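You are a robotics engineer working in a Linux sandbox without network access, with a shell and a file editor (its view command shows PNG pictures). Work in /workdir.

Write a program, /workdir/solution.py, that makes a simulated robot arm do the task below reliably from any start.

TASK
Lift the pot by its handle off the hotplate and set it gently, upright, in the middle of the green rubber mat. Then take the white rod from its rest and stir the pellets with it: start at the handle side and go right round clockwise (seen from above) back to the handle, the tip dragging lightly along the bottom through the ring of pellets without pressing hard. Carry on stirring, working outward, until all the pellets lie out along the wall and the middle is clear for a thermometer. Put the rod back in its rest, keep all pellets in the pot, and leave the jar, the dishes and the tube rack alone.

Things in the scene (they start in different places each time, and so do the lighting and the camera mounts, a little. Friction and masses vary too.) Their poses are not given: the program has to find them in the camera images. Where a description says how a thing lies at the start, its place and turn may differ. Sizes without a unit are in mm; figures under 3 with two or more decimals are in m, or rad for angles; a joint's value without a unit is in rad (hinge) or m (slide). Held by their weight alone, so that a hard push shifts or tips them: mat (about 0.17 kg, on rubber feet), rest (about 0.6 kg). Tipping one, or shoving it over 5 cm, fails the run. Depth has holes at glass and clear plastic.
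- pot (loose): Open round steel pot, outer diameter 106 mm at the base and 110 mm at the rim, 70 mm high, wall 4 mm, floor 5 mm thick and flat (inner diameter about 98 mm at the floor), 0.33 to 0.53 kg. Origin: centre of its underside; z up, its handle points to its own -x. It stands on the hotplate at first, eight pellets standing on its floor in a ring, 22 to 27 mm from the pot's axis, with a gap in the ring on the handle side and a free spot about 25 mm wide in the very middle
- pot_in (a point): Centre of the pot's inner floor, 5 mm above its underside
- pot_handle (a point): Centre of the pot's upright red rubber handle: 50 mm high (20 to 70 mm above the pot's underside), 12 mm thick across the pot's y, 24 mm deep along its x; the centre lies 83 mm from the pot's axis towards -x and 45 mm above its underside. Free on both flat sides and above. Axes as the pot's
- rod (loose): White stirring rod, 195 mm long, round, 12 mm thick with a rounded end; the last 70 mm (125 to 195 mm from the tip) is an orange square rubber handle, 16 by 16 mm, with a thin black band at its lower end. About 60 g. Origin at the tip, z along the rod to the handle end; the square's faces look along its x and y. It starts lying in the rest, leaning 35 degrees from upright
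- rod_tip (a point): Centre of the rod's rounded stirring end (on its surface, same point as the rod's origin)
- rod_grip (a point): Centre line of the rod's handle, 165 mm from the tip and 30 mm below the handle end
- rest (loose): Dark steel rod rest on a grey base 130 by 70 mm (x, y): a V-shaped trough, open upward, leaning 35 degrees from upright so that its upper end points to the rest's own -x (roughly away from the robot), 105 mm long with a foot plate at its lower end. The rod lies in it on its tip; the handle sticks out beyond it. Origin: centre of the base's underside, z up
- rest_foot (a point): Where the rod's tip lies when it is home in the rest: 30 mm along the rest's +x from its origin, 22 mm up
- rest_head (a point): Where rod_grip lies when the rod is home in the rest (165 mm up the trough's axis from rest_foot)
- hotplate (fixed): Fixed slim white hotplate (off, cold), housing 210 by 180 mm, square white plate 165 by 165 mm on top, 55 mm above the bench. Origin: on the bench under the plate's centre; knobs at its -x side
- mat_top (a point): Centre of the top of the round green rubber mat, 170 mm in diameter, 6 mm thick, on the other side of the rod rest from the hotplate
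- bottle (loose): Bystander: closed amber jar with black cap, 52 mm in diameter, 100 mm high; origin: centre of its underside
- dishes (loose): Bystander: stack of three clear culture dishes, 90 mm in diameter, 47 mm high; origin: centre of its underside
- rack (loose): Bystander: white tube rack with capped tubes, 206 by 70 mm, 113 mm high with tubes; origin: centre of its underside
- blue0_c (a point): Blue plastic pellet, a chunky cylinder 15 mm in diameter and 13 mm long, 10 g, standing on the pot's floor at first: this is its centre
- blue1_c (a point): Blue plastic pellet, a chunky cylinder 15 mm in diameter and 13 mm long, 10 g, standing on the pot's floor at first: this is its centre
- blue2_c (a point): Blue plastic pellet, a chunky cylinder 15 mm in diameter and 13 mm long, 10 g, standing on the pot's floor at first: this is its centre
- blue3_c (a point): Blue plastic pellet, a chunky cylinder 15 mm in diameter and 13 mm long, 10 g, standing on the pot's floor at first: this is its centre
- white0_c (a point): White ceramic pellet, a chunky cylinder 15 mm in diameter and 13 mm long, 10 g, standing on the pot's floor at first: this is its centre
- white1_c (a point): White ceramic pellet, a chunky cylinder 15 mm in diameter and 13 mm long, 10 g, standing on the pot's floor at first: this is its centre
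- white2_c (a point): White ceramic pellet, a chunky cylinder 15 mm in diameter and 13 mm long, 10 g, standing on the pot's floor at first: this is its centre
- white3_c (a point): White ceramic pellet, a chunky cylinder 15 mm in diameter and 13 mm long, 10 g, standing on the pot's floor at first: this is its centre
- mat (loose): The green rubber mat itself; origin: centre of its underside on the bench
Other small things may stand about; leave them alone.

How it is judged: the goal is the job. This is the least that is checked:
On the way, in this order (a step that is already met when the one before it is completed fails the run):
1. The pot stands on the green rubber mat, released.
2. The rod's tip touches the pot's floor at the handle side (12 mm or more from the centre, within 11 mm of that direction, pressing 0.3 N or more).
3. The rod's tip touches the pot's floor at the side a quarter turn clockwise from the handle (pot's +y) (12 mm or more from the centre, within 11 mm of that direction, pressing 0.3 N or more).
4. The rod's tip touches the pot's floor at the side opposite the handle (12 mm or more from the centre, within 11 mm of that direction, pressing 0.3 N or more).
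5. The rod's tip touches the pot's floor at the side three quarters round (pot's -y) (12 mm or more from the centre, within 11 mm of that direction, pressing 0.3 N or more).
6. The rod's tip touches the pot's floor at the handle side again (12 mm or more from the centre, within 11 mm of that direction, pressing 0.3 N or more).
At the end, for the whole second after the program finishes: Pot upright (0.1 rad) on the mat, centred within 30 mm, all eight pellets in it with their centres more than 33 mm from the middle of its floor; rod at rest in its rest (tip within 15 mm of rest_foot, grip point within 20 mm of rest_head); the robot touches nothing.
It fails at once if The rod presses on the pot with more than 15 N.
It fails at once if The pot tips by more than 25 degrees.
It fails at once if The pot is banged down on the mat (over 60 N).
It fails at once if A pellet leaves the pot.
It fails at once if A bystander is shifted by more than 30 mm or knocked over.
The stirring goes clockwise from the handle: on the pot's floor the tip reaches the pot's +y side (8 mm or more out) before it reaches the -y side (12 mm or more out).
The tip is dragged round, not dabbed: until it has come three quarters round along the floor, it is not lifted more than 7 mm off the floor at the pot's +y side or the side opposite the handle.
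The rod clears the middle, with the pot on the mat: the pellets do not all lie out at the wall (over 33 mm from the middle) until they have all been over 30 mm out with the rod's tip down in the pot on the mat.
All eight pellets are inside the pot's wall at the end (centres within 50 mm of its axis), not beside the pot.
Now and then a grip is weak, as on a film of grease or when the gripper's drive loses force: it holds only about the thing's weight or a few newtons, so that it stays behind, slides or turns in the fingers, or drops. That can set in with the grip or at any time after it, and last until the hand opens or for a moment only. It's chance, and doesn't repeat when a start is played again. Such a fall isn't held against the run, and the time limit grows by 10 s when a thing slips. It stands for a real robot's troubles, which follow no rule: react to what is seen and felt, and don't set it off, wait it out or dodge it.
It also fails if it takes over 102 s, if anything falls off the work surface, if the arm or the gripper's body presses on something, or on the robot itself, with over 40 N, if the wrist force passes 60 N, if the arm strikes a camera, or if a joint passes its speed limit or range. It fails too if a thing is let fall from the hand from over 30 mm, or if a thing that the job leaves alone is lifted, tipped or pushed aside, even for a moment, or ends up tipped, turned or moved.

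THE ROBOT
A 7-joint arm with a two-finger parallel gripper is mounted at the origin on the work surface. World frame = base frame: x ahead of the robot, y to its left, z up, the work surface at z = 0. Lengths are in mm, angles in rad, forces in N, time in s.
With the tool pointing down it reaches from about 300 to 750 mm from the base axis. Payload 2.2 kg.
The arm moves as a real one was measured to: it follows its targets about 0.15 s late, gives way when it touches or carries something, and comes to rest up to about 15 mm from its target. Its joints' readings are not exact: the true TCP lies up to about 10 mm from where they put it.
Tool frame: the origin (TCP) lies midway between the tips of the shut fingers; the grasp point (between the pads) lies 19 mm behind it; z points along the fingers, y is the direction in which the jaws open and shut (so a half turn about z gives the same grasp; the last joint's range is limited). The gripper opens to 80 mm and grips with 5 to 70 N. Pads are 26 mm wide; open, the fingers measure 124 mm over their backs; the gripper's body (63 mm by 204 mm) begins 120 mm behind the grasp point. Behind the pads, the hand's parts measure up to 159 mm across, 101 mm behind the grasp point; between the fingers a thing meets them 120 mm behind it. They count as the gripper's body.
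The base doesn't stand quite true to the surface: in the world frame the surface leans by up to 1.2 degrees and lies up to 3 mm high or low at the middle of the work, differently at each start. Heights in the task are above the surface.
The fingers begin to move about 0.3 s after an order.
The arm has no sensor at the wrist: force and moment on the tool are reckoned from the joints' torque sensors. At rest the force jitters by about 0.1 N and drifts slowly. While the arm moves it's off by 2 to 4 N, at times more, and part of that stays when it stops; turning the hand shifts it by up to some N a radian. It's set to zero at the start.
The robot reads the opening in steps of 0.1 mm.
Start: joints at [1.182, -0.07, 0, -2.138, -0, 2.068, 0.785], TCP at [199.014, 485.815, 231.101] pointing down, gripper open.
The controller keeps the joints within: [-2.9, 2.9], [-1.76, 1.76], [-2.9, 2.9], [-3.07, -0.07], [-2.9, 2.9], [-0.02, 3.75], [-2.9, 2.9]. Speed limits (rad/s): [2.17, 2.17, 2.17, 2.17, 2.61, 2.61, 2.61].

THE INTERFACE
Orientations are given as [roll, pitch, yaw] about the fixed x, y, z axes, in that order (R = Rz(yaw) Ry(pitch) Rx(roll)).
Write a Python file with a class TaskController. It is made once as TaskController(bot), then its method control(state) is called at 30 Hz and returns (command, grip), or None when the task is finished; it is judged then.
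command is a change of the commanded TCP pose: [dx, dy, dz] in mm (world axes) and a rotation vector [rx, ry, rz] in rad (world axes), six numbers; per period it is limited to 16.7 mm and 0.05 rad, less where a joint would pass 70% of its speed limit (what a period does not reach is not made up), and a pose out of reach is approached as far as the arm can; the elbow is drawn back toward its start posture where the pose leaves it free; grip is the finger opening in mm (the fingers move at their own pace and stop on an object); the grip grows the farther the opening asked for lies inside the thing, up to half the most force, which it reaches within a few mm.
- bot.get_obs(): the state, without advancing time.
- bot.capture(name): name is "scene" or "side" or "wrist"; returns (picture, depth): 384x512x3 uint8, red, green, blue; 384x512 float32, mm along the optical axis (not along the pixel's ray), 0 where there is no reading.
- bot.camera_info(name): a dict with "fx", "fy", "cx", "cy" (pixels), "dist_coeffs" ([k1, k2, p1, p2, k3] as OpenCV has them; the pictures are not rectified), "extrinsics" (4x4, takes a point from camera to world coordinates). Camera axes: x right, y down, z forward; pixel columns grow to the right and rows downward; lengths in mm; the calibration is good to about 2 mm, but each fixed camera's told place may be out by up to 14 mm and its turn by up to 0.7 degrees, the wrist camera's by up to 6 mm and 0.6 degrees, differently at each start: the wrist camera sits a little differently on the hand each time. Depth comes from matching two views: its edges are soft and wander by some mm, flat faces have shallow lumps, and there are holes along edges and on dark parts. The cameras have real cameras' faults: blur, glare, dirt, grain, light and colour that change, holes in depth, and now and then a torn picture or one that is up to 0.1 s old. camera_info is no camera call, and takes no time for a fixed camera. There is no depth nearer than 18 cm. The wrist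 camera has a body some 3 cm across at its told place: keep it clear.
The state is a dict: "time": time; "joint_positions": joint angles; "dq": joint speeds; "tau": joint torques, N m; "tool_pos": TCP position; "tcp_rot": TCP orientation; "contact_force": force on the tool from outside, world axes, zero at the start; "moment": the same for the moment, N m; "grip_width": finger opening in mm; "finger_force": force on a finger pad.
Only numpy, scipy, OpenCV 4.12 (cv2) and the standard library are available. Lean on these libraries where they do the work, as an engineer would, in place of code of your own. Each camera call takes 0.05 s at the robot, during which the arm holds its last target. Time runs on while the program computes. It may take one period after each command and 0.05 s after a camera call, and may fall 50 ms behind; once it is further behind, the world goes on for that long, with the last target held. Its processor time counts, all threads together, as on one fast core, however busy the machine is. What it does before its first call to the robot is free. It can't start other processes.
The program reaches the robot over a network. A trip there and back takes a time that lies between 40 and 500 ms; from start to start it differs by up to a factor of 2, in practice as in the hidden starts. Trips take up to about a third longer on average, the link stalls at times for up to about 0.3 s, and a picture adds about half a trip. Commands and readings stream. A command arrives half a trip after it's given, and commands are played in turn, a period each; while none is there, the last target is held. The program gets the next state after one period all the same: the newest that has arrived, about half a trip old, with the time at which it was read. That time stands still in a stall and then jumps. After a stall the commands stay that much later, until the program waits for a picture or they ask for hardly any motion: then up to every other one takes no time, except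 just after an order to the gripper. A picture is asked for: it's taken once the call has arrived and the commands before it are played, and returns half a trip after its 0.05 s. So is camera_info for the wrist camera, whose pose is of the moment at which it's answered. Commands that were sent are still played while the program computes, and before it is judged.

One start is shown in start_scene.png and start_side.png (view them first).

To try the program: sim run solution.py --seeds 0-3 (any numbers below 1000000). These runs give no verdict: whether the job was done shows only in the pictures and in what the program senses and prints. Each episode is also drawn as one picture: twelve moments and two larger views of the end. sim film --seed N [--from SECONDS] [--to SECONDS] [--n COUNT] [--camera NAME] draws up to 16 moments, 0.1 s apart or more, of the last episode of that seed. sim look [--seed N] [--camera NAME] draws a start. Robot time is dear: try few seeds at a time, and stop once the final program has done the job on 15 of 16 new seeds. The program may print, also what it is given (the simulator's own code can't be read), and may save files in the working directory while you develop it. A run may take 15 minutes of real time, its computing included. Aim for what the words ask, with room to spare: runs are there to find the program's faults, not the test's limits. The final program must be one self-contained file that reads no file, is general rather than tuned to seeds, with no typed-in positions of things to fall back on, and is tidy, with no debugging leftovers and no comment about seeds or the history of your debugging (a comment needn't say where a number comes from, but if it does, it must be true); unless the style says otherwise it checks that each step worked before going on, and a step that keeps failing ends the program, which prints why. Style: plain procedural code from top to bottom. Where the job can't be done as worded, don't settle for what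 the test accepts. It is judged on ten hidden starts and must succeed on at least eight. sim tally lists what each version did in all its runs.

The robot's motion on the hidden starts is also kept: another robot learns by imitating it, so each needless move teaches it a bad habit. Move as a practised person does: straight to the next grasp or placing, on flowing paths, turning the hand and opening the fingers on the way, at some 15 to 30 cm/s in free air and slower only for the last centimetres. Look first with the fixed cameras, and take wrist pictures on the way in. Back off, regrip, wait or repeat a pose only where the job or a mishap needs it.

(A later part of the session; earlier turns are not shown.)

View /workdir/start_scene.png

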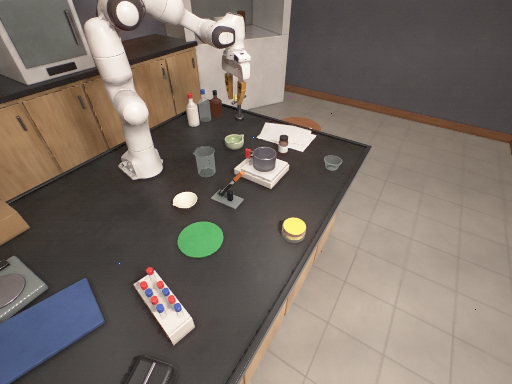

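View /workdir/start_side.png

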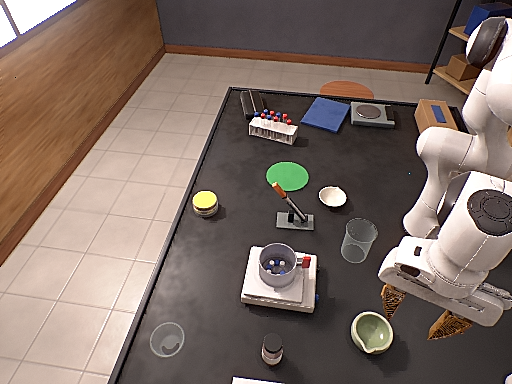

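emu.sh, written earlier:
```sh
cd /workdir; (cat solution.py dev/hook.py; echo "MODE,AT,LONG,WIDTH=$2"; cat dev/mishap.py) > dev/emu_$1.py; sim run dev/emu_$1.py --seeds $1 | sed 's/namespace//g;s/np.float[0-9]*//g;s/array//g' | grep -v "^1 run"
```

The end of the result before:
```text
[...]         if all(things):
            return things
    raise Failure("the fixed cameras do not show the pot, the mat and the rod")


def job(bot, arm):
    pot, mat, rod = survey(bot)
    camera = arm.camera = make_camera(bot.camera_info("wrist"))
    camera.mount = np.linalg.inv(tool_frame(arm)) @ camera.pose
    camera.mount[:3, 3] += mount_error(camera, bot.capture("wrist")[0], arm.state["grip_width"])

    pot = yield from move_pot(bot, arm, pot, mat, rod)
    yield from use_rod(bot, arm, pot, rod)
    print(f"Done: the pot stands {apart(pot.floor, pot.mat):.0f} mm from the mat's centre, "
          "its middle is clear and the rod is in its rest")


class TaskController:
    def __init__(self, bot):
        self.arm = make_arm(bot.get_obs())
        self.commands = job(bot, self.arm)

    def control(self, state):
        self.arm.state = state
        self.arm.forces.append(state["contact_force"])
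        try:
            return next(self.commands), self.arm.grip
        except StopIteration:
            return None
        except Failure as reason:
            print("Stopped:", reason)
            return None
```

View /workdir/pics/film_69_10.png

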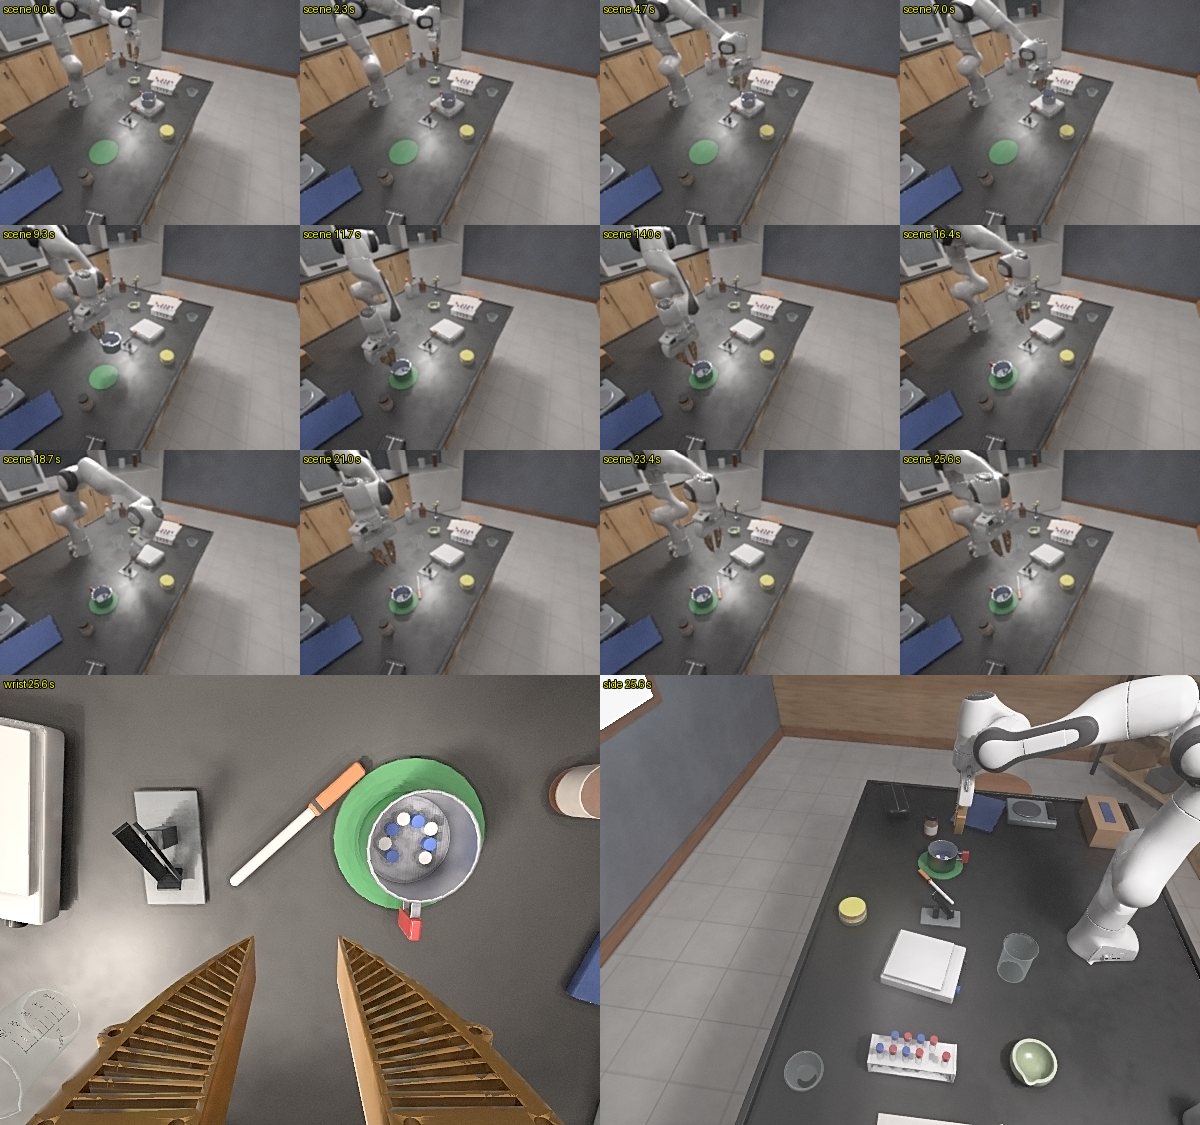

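```bash
cd /workdir && sed -n 335,720p solution.py
```

```bash
cd /workdir && cat dev/emu.sh; ls dev data | head -80; cat dev/emu*.py 2>/dev/null | tail -60; sim tally | tail -30
```

```text

def find_loose_rod(view):
    """The rod in any pose: its grip point and, if the shaft shows too, its direction from the tip."""
    red, green, blue = view.tint.T
    orange = view.points[(red - green > 0.4 * (green - blue)) & (green - blue > 0.04) & (view.height < 195)]
    handle = orange[apart(orange, peak(cover(orange, 0, 30) - 4 * cover(orange, 40, 52))[0]) < 50]
    if len(handle) < 150:
        return None
    middle = np.median(handle, axis=0)
    around = view.points[(abs(np.linalg.norm(view.points - middle, axis=1) - 95) < 35) & (view.height > 7)]
    if len(around) < 40:
        return SimpleNamespace(at=middle, axis=None)
    # Of the lines from the handle to the points around it, the shaft is on the one it is slimmest along.
    lines = np.array([unit(middle - point) for point in around[::1 + len(around) // 300]])
    spread = np.cov(handle[np.linalg.norm(handle - middle, axis=1) < 45].T)
    axis = lines[np.einsum("ij,jk,ik->i", lines, spread, lines).argmax()]
    for width in (20, 12):
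        offsets = around - middle
        shaft = around[(offsets @ axis < 0) & (np.linalg.norm(np.cross(offsets, axis), axis=1) < width)]
        if len(shaft) < 30 or axis @ spread @ axis < 0.6 * np.trace(spread):
            return SimpleNamespace(at=middle, axis=None)
        shaft = brightest(view, shaft).mean(0)
        axis = unit(middle - shaft)
    from_end = handle @ axis - np.percentile(handle @ axis, 98)
    face = handle[(from_end < -15) & (from_end > -55)].mean(0)
    facing = unit(np.cross(axis, np.cross(view.pose[:3, 3] - face, axis)))
    inner = face - 7 * facing
    axis = unit(inner - (shaft - 4.5 * facing))
    band, end = np.percentile((handle - inner) @ axis, [2, 98])  # the end may be hidden
    return SimpleNamespace(at=inner + axis * max(end - 30, band + 30), axis=axis)


def find_tip(view, expected, floor):
    """The held rod's tip in the tool frame, from the points on its shaft."""
    points = in_tool(view)
    above = view.points[:, 2] - floor[2]
    free = (above > POT_HEIGHT + 3) | ((apart(view.points, floor) < 40) & (above > 22))
    shaft = points[free & (abs(points[:, 1]) < 11) & (abs(points[:, 0] - 20) < 90) & (points[:, 2] > 45)]
    if len(shaft) < 15:
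        return None
    # The visible face lies about 4.5 mm in front of the axis, which runs through the grasp point.
    shaft = shaft - [4.5, 0, 0] - GRASP_POINT
    out = np.linalg.norm(shaft, axis=1)
    counts, ends = np.histogram(out, np.arange(60, 221, 8))
    seen_length = ends[1:][counts >= 0.35 * counts.max()][-1]  # stray edge points lie thinly beyond
    lower = shaft[(out < seen_length) & (out > seen_length - 60)]
    length = np.linalg.norm(expected - GRASP_POINT)
    if seen_length > length + 8:  # the rod has slid out of the fingers a little
        length = seen_length + 4
    slope = np.median(lower / lower[:, 2:], axis=0)
    slope[1] = np.clip(slope[1], -0.015, 0.015)  # the flat pads leave it little play sideways
    return GRASP_POINT + length * unit(slope)


def innermost_pellet(view, floor):
    """From the middle of the floor to the centre of the nearest pellet, seen from above."""
    radius = apart(view.points, floor)
    height = view.height - MAT_TOP - POT_FLOOR
    middle = height[(radius < 28) & (height < 25)]
    if len(middle) < 500:
        return None
    height = height - np.percentile(middle, 30)
    tops = np.flatnonzero((radius < 44) & (height > 7) & (height < 20))
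    if len(tops) < 100:
        return None
    edge = tops[np.argsort(radius[tops])[8]]  # the very nearest points may be noise
    return (radius[edge] + PELLET_RADIUS - 1) * heading(bearing(view.points[edge] - floor))


def fixed_views(bot):
    """Views of the fixed cameras, each point slid along its ray so that the bench lies at z = 0."""
    views = []
    for name in ("side", "scene"):
        camera = make_camera(bot.camera_info(name))
        view = make_view(camera, camera.pose, *bot.capture(name))
        if view:
            eye = camera.pose[:3, 3]
            rays = view.points - eye
            view.points = eye + rays * ((view.height - eye[2]) / rays[:, 2])[:, None]
            view.plane, view.up = np.zeros(3), UP
            views.append(view)
    return views


def agree(finds):
    """The best find, averaged with those that confirm it."""
    finds = sorted(filter(None, finds), key=lambda find: -find.score)
    if not finds:
        return None
    best = finds[0]
    same = [find for find in finds if apart(find.at, best.at) < 95]
    yaws = [find.yaw for find in same if find.yaw is not None]
    best.at = np.mean([find.at for find in same], axis=0)
    best.yaw = np.angle(np.exp(1j * np.array(yaws)).sum()) if yaws else bearing(best.at)
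    return best


def look(bot, arm, finder):
    """Take a wrist picture, a second if the first fails; return the view and what finder finds in it."""
    for _ in range(2):
        picture, depth = bot.capture("wrist")
        arm.state = bot.get_obs()
        view = make_view(arm.camera, tool_frame(arm) @ arm.camera.mount, picture, depth)
        found = view and finder(view)
        if found is not None:
            break
    return view, found


# ------------------------------------------------------------------ motion

def make_arm(state):
    """The arm's bookkeeping.

    pos, rot, pace: planned pose and speed; sent_pos, sent_rot: the pose last commanded;
    drag: which way each joint's friction acts; trim: feedback offset; load: force to exert at
    load_point of the tool (exerted follows it smoothly); free_force: reading before a contact.
    """
    pos, rot = np.array(state["tool_pos"], float), Rotation.from_euler("xyz", state["tcp_rot"])
    return SimpleNamespace(state=state, pos=pos, rot=rot, sent_pos=pos, sent_rot=rot, pace=0.0,
                           trail=deque([pos], maxlen=11), forces=deque(maxlen=12),
                           drag=np.zeros(7), trim=SAG.copy(), grip=80.0, holding=False,
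                           load=np.zeros(3), exerted=np.zeros(3), load_point=np.zeros(3),
                           free_force=np.zeros(3))


def measured(arm):
    return np.array(arm.state["tool_pos"], float), Rotation.from_euler("xyz", arm.state["tcp_rot"])


def tool_frame(arm):
    pos, rot = measured(arm)
    return np.block([[rot.as_matrix(), pos[:, None]], [0, 0, 0, 1]])


def where(arm, point):
    """Where a point of the tool frame is now."""
    pos, rot = measured(arm)
    return pos + rot.apply(point)


def force(arm):
    return np.mean(list(arm.forces)[-4:], axis=0)


def firm(arm):
    return arm.state["finger_force"] > 20


def step(arm, pos, rot, trim=False):
    """The command that takes the arm to the next planned pose.

    The arm is springy, so the command leads the plan by as much as is needed to overcome the
    joints' friction and to exert arm.load. What error is left at rest is trimmed by feedback.
    """
    if arm.holding and arm.state["grip_width"] < 6:
        arm.holding, arm.pace = False, 0.0
        raise Mishap("it slipped out of the fingers")
    flange, tool = jacobians(arm.state["joint_positions"])
    motion = np.r_[pos - arm.pos, (rot * arm.rot.inv()).as_rotvec()]
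    inverse = np.linalg.pinv(tool)
    elbow = -ELBOW_RETURN * arm.state["joint_positions"][2] * (np.eye(7) - inverse @ tool)[2]
    arm.drag = np.clip(arm.drag + (inverse @ (motion * SI) + elbow) / TURNAROUND, -1, 1)
    arm.exerted += 0.25 * (arm.load - arm.exerted)
    wrench = np.r_[arm.exerted, np.cross(rot.apply(arm.load_point) / 1000, arm.exerted)]
    stiffness = JOINT_STIFFNESS + flange.T @ FLANGE_STIFFNESS @ flange
    lead = tool @ np.linalg.solve(stiffness, JOINT_FRICTION * arm.drag + tool.T @ wrench) / SI

    arm.pos, arm.rot, arm.pace = pos, rot, np.linalg.norm(motion[:3]) / DT
    arm.trail.append(pos)
    travel = np.linalg.norm(pos - arm.trail[0])
    if travel > 30:
        arm.trim += 0.1 * (SAG - arm.trim)
    elif trim and travel < 3:
        arm.trim = np.clip(arm.trim + 1.8 * DT * (arm.trail[0] - arm.state["tool_pos"]).clip(-4, 4), -12, 12)

    shift = pos + lead[:3] + arm.trim - arm.sent_pos
    turn = (Rotation.from_rotvec(lead[3:]) * rot * arm.sent_rot.inv()).as_rotvec()
    share = 1 / max(1, np.linalg.norm(shift) / 16, np.linalg.norm(turn) / 0.048)
    arm.sent_pos = arm.sent_pos + shift * share
    arm.sent_rot = Rotation.from_rotvec(turn * share) * arm.sent_rot
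    return np.r_[shift, turn] * share


def glide(arm, poses, speed=260, end_speed=0, soft=False, point=np.zeros(3), trim=True):
    """Move a point of the tool to the last pose on a spline that rounds the poses before it.

    A soft glide eases into its last centimetres, so that the arm does not overshoot.
    """
    lever, accel, start = 300, 600, arm.rot
    poses = [(arm.pos + start.apply(point), start)] + poses
    control = np.array([np.r_[pos, lever * (rot * start.inv()).as_rotvec()] for pos, rot in poses])
    degree = min(3, len(control) - 1)
    knots = np.r_[[0] * degree, np.linspace(0, 1, len(control) - degree + 1), [1] * degree]
    path = BSpline(knots, control, degree)(np.linspace(0, 1, 200))
    steps = np.maximum(np.linalg.norm(np.diff(path, axis=0), axis=1), 1e-6)
    length = np.r_[0, np.cumsum(steps)]
    left = length[-1] - length

    curvature = np.linalg.norm(np.gradient(np.gradient(path, length, axis=0), length, axis=0), axis=1)
    pace = np.minimum(speed, np.sqrt(accel / (curvature + 1e-6)))
    if soft:
        pace = np.minimum(pace, np.sqrt(end_speed ** 2 + 200 * left) + 2.2 * left)
    pace[0], pace[-1] = min(arm.pace, speed), end_speed
    pace = np.sqrt((pace ** 2 + 2 * accel * abs(length[:, None] - length)).min(1))
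    times = np.r_[0, np.cumsum(2 * steps / (pace[1:] + pace[:-1]))]
    clock = np.arange(-2 * DT, times[-1] + 4 * DT, DT)
    covered = np.interp(clock, times, length)
    covered += pace[0] * np.minimum(clock, 0) + pace[-1] * np.maximum(clock - times[-1], 0)
    for distance in uniform_filter1d(covered, 5, mode="nearest")[3:]:
        at = np.array([np.interp(distance, length, column) for column in path.T])
        rot = Rotation.from_rotvec(at[3:] / lever) * start
        yield step(arm, at[:3] - rot.apply(point), rot, trim)
        if distance >= length[-1] - 0.01:
            break
    arm.pace = pace[-1]


def hold(arm, seconds):
    for _ in range(round(seconds / DT)):
        yield step(arm, arm.pos, arm.rot)


def settle(arm, trim=True):
    """Wait until the readings show the arm at rest at the planned pose."""
    for _ in range(30):
        speed = np.linalg.norm(jacobians(arm.state["joint_positions"])[1][:3] @ arm.state["dq"]) * 1000
        if speed < 10 and np.linalg.norm(arm.state["tool_pos"] - arm.pos) < 10:
            return
        yield step(arm, arm.pos, arm.rot, trim)


def feel(arm, point, direction, speed, reach, threshold, free_axes):
    """Creep along a direction until the force against it grows by the threshold; tell whether it did.

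    On the way a point of the tool is kept on its line along the free axes.
    """
    crept, rise, last_reading = 0.0, 0.0, None
    while crept < reach and rise < threshold:
        advance = speed * DT * (arm.state["time"] != last_reading)  # not while the link stalls
        crept, last_reading = crept + advance, arm.state["time"]
        yield step(arm, arm.pos + direction * advance, arm.rot)
        if crept < 3:
            arm.free_force = np.mean(arm.forces, axis=0)
            continue
        error = (arm.pos + arm.rot.apply(point) - where(arm, point)).clip(-4, 4)
        arm.trim += 1.5 * DT * (free_axes @ error) @ free_axes
        rise = (arm.free_force - force(arm)) @ direction
        if rise < 1.3:  # follow the slow drift of the reading
            arm.free_force += 0.05 * (force(arm) - arm.free_force)
    arm.pace = 0.0
    return rise >= threshold


def close(arm, thickness):
    """Close the fingers on a thing of this thickness and check that they grip it firmly."""
    arm.grip, touching = 0, 0
    for _ in range(60):
        yield step(arm, arm.pos, arm.rot, trim=arm.state["grip_width"] > 30)
        touching += arm.state["grip_width"] < thickness + 2
        if firm(arm) or touching > 9:
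            break
    if abs(arm.state["grip_width"] - thickness) > 5 or not firm(arm):
        raise Mishap("the fingers got no firm hold")
    arm.holding = True


def release(arm):
    width = arm.state["grip_width"]
    arm.grip, arm.holding, arm.load = OPENING, False, np.zeros(3)
    for _ in range(60):
        yield step(arm, arm.pos, arm.rot)
        if arm.state["grip_width"] > min(width + 5, OPENING - 2):
            return
    raise Failure("the fingers do not open")


# ------------------------------------------------------------------ the pot

def grasp_pot(bot, arm, pot):
    """Look at the pot on the way in and take it by the handle; return it as seen from close."""
    rot = hand(pot.yaw)
    over = pot.at - 70 * heading(pot.yaw) + (POT_HEIGHT + 85) * UP
    arc = np.r_[(arm.pos + over)[:2] / 2, over[2] + min(70, apart(arm.pos, over) / 5)]
    arm.grip = OPENING
    yield from glide(arm, [(arc, rot), (over, rot)], 290)
    yield from settle(arm)
    _, seen = look(bot, arm, lambda view: find_pot(view, pot.base, pot.at))
    if seen is None or seen.yaw is None:
        raise Mishap("the wrist camera does not show the pot and its handle")
    rot = hand(seen.yaw)
    grasp = seen.at - HANDLE_OUT * heading(seen.yaw) + POT_GRASP * UP
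    yield from glide(arm, [(grasp + 90 * UP, rot), (grasp + 50 * UP, rot), (grasp, rot)], 200, soft=True)
    seen.unloaded = np.mean(arm.forces, axis=0)[2]
    yield from close(arm, POT_HANDLE)
    return seen


def lift_pot(bot, arm, pot):
    """Ease the pot off its stand; set it back if it does not hang level with its whole weight."""
    grasp, rot = arm.pos, arm.rot
    arm.load, arm.load_point = POT_WEIGHT * UP, np.array([HANDLE_OUT - 8, 0, 0])
    for command in glide(arm, [(grasp + 30 * UP, rot)], 60, end_speed=60, trim=False):
        yield command
        if not firm(arm):
            break
    for _ in range(15):
        if measured(arm)[0][2] > grasp[2] + 7 or not firm(arm):
            break
        yield step(arm, arm.pos, rot)
    if firm(arm) and pot.unloaded - force(arm)[2] > 4.2:
        return
    if firm(arm):  # it feels light: see whether it hangs as it was grasped
        yield from settle(arm)
        _, held = look(bot, arm, find_held_pot)
        if held is not None and held.droop < 0.08 and held.at[2] < POT_GRASP + 14:
            return
    arm.load, arm.pace = np.zeros(3), 0.0
    yield from glide(arm, [(grasp + UP, rot)], 60, soft=True, trim=False)
    raise Mishap("the handle slips in the fingers")


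def place_pot(bot, arm, mat, rod):
    """Carry the pot over the rod, sight the mat past its side and set it down; return its place."""
    start, rot = arm.pos, hand(rod.yaw)
    across = heading(rod.yaw + np.pi / 2)
    across *= np.sign(across @ (rod.at - mat))
    aside = np.clip(across @ (rod.at - mat) - 130, 65, 100)
    beside = mat - HANDLE_OUT * heading(rod.yaw) + aside * across + (POT_GRASP + 90) * UP
    high = 272 if across @ (start - rod.at) > -150 else beside[2]
    yield from glide(arm, [(np.r_[start[:2], high], arm.rot), (np.r_[(start + beside)[:2] / 2, high], rot),
                           (np.r_[beside[:2] + 10 * across[:2], high], rot), (beside, rot)], 250)
    yield from settle(arm)
    view, held = look(bot, arm, find_held_pot)
    if held is None:
        raise Failure("the pot does not show in the hand")
    mat = refine_mat(view, mat)
    rot = hand(rod.yaw, -np.clip(held.droop, -0.1, 0.45))
    yield from glide(arm, [(mat + 60 * UP, rot), (mat + 10 * UP, rot)], 200, 15, soft=True, point=held.at)
    if not (yield from feel(arm, held.at, -UP, 15, 45, 2.4, LEVEL)):
        raise Failure("the pot does not meet the mat")
    arm.pos = np.r_[arm.pos[:2], measured(arm)[0][2] - 1]
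    floor = np.r_[where(arm, held.at)[:2], mat[2] + POT_FLOOR]
    yield from release(arm)
    return SimpleNamespace(floor=floor, yaw=rod.yaw, mat=mat, cleared=False)


def move_pot(bot, arm, pot, mat, rod):
    """Bring the pot to the mat, taking it anew if it slips; return where it stands."""
    shift = None
    for _ in range(TRIES):
        carried = False
        try:
            seen = yield from grasp_pot(bot, arm, pot)
            if shift is None:  # the fixed cameras miss the other things by about as much as the pot
                shift = (seen.at - pot.at) * [1, 1, 0]
                mat.at, rod.at = mat.at + shift, rod.at + shift
            pot = seen
            yield from lift_pot(bot, arm, pot)
            carried = True
            return (yield from place_pot(bot, arm, mat.at, rod))
        except Mishap as reason:
            print("Pot:", reason)
            yield from release(arm)
        if carried:
            pot = agree(find_pot(view, base) for view in fixed_views(bot) for base in (PLATE_TOP, MAT_TOP))
            if pot is None:
                raise Failure("the fallen pot does not stand upright")
    raise Failure("the pot cannot be carried to the mat")


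# ------------------------------------------------------------------ the rod

def rod_pose(rod, lean, bend):
    """The hand's orientation that gives a held rod this lean, in the plane in which rod lies."""
    upright = Rotation.from_matrix(np.c_[np.cross(rod.side, rod.up), -rod.side, -rod.up])
    return Rotation.from_rotvec(rod.side * (lean - bend)) * upright


def sight_rest(bot, arm, rest, via, finder):
    """Go by way of some poses to where the wrist camera looks down on the rest, and look."""
    over = rest.at - 75 * heading(rest.yaw) + 72 * UP
    yield from glide(arm, via + [(over, hand(rest.yaw, 0.05))])
    yield from settle(arm)
    return look(bot, arm, finder)
```

```text
cd /workdir; (cat solution.py dev/hook.py; echo "MODE,AT,LONG,WIDTH=$2"; cat dev/mishap.py) > dev/emu_$1.py; sim run dev/emu_$1.py --seeds $1 | sed 's/namespace//g;s/np.float[0-9]*//g;s/array//g' | grep -v "^1 run"
data:
e0.pkl
e1.pkl
e2.pkl
g0.pkl
g1.pkl
g10.pkl
g11.pkl
g12.pkl
g13.pkl
g14.pkl
g15.pkl
g16.pkl
g17.pkl
g18.pkl
g19.pkl
g2.pkl
g20.pkl
g21.pkl
g22.pkl
g23.pkl
g24.pkl
g25.pkl
g26.pkl
g27.pkl
g28.pkl
g29.pkl
g3.pkl
g4.pkl
g5.pkl
g6.pkl
g7.pkl
g8.pkl
g9.pkl
model.npy
r0.pkl
r1.pkl
r10.pkl
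r11.pkl
r12.pkl
r13.pkl
r14.pkl
r15.pkl
r16.pkl
r17.pkl
r18.pkl
r19.pkl
r2.pkl
r20.pkl
r21.pkl
r22.pkl
r23.pkl
r24.pkl
r25.pkl
r26.pkl
r27.pkl
r3.pkl
r4.pkl
r5.pkl
r6.pkl
r7.pkl
r8.pkl
r9.pkl

dev:
a.py
b.py
c.py
d.py
emu.sh
emu_10.py
emu_11.py
emu_12.py
emu_18.py
emu_s.py
ex1.py
f.py
fit.py
fit2.py
g.py
    camera.mount = np.linalg.inv(tool_frame(arm)) @ camera.pose
    camera.mount[:3, 3] += mount_error(camera, bot.capture("wrist")[0], arm.state["grip_width"])

    pot = yield from move_pot(bot, arm, pot, mat, rod)
    yield from use_rod(bot, arm, pot, rod)
    print(f"Done: the pot stands {apart(pot.floor, pot.mat):.0f} mm from the mat's centre, "
          "its middle is clear and the rod is in its rest")


class TaskController:
    def __init__(self, bot):
        self.arm = make_arm(bot.get_obs())
        self.commands = job(bot, self.arm)

    def control(self, state):
        self.arm.state = state
        self.arm.forces.append(state["contact_force"])
        try:
            return next(self.commands), self.arm.grip
        except StopIteration:
            return None
        except Failure as reason:
            print("Stopped:", reason)
            return None

import pickle as _pk, traceback as _tb, os as _os
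np.set_printoptions(precision=2, suppress=True, linewidth=170)
class _Bot:
    def __init__(s,bot): s.b=bot; s.pics=[]; s.info={}
    def get_obs(s): return s.b.get_obs()
    def camera_info(s,n): s.info[n]=s.b.camera_info(n); return s.info[n]
    def capture(s,n):
        r=s.b.capture(n); s.pics.append((n,r[0],r[1],s.b.get_obs())); return r
_TC=TaskController
class TaskController(_TC):
    def __init__(s,bot):
        s.B=_Bot(bot); s.log=[]; super().__init__(s.B); s.fn=None; s.n=0
    def save(s):
        if not s.fn:
            k=0
            while True:
                try: open(f'/workdir/data/r{k}.pkl','x').close(); break
                except FileExistsError: k+=1
            s.fn=f'/workdir/data/r{k}.pkl'; print('LOG',k)
        cam=getattr(s.arm,'camera',None)
        _pk.dump(dict(log=s.log,pics=s.B.pics,info=s.B.info,mount=getattr(cam,'mount',None)),open(s.fn,'wb'))
    def control(s,st):
        try: r=super().control(st)
        except Exception: print(_tb.format_exc()); r=None
        a=s.arm
        if r is None: s.save(); return None
        s.log.append((st,a.pos.copy(),a.rot.as_quat(),a.grip,a.sent_pos.copy(),a.trim.copy(),a.sent_rot.as_quat()))
        if len(s.log)%150==0: s.save()
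        return r

_c=circle;_n=[0]
def circle(arm,centre,yaw,tip,radii):
    _n[0]+=1
    if _n[0]==1: radii=[19,33,33]
    return (yield from _c(arm,centre,yaw,tip,radii)) if _n[0]>1 else (yield from _c(arm,centre,yaw,tip,[19,31,31][1:]))
versions 1-6: 24 runs
version 7, dev/logged.py: 2 runs, on seeds 8,10; peak wrist force 7 N, highest fall 3 mm, largest shift of a thing to be left alone 0 mm
version 8, dev/emu_11.py: 1 runs, on seeds 11; peak wrist force 6 N, highest fall 3 mm, largest shift of a thing to be left alone 0 mm
version 9, dev/emu_12.py: 1 runs, on seeds 12; peak wrist force 6 N, highest fall 86 mm, largest shift of a thing to be left alone 0 mm
version 10, dev/emu_12.py: 1 runs, on seeds 12; peak wrist force 6 N, highest fall 4 mm, largest shift of a thing to be left alone 0 mm
version 11, dev/emu_11.py: 1 runs, on seeds 11; peak wrist force 6 N, highest fall 11 mm, largest shift of a thing to be left alone 0 mm
version 12, dev/logged.py: 4 runs, on seeds 13-16; peak wrist force 8 N, highest fall 3 mm, largest shift of a thing to be left alone 0 mm
version 13, dev/emu_11.py: 1 runs, on seeds 11; peak wrist force 6 N, highest fall 3 mm, largest shift of a thing to be left alone 0 mm
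version 14, dev/grab.py: 30 runs, on seeds 100-129; peak wrist force 0 N, highest fall 0 mm, largest shift of a thing to be left alone 0 mm
version 15, dev/emu_18.py: 1 runs, on seeds 18; peak wrist force 7 N, highest fall 88 mm, largest shift of a thing to be left alone 0 mm
version 16, dev/emu_s.py: 1 runs, on seeds 17; peak wrist force 7 N, highest fall 3 mm, largest shift of a thing to be left alone 0 mm
version 17, dev/emu_18.py: 1 runs, on seeds 18; peak wrist force 7 N, highest fall 74 mm, largest shift of a thing to be left alone 0 mm
version 18, dev/emu_10.py: 1 runs, on seeds 10; peak wrist force 6 N, highest fall 80 mm, largest shift of a thing to be left alone 0 mm
The program as it stands hasn't run.
```

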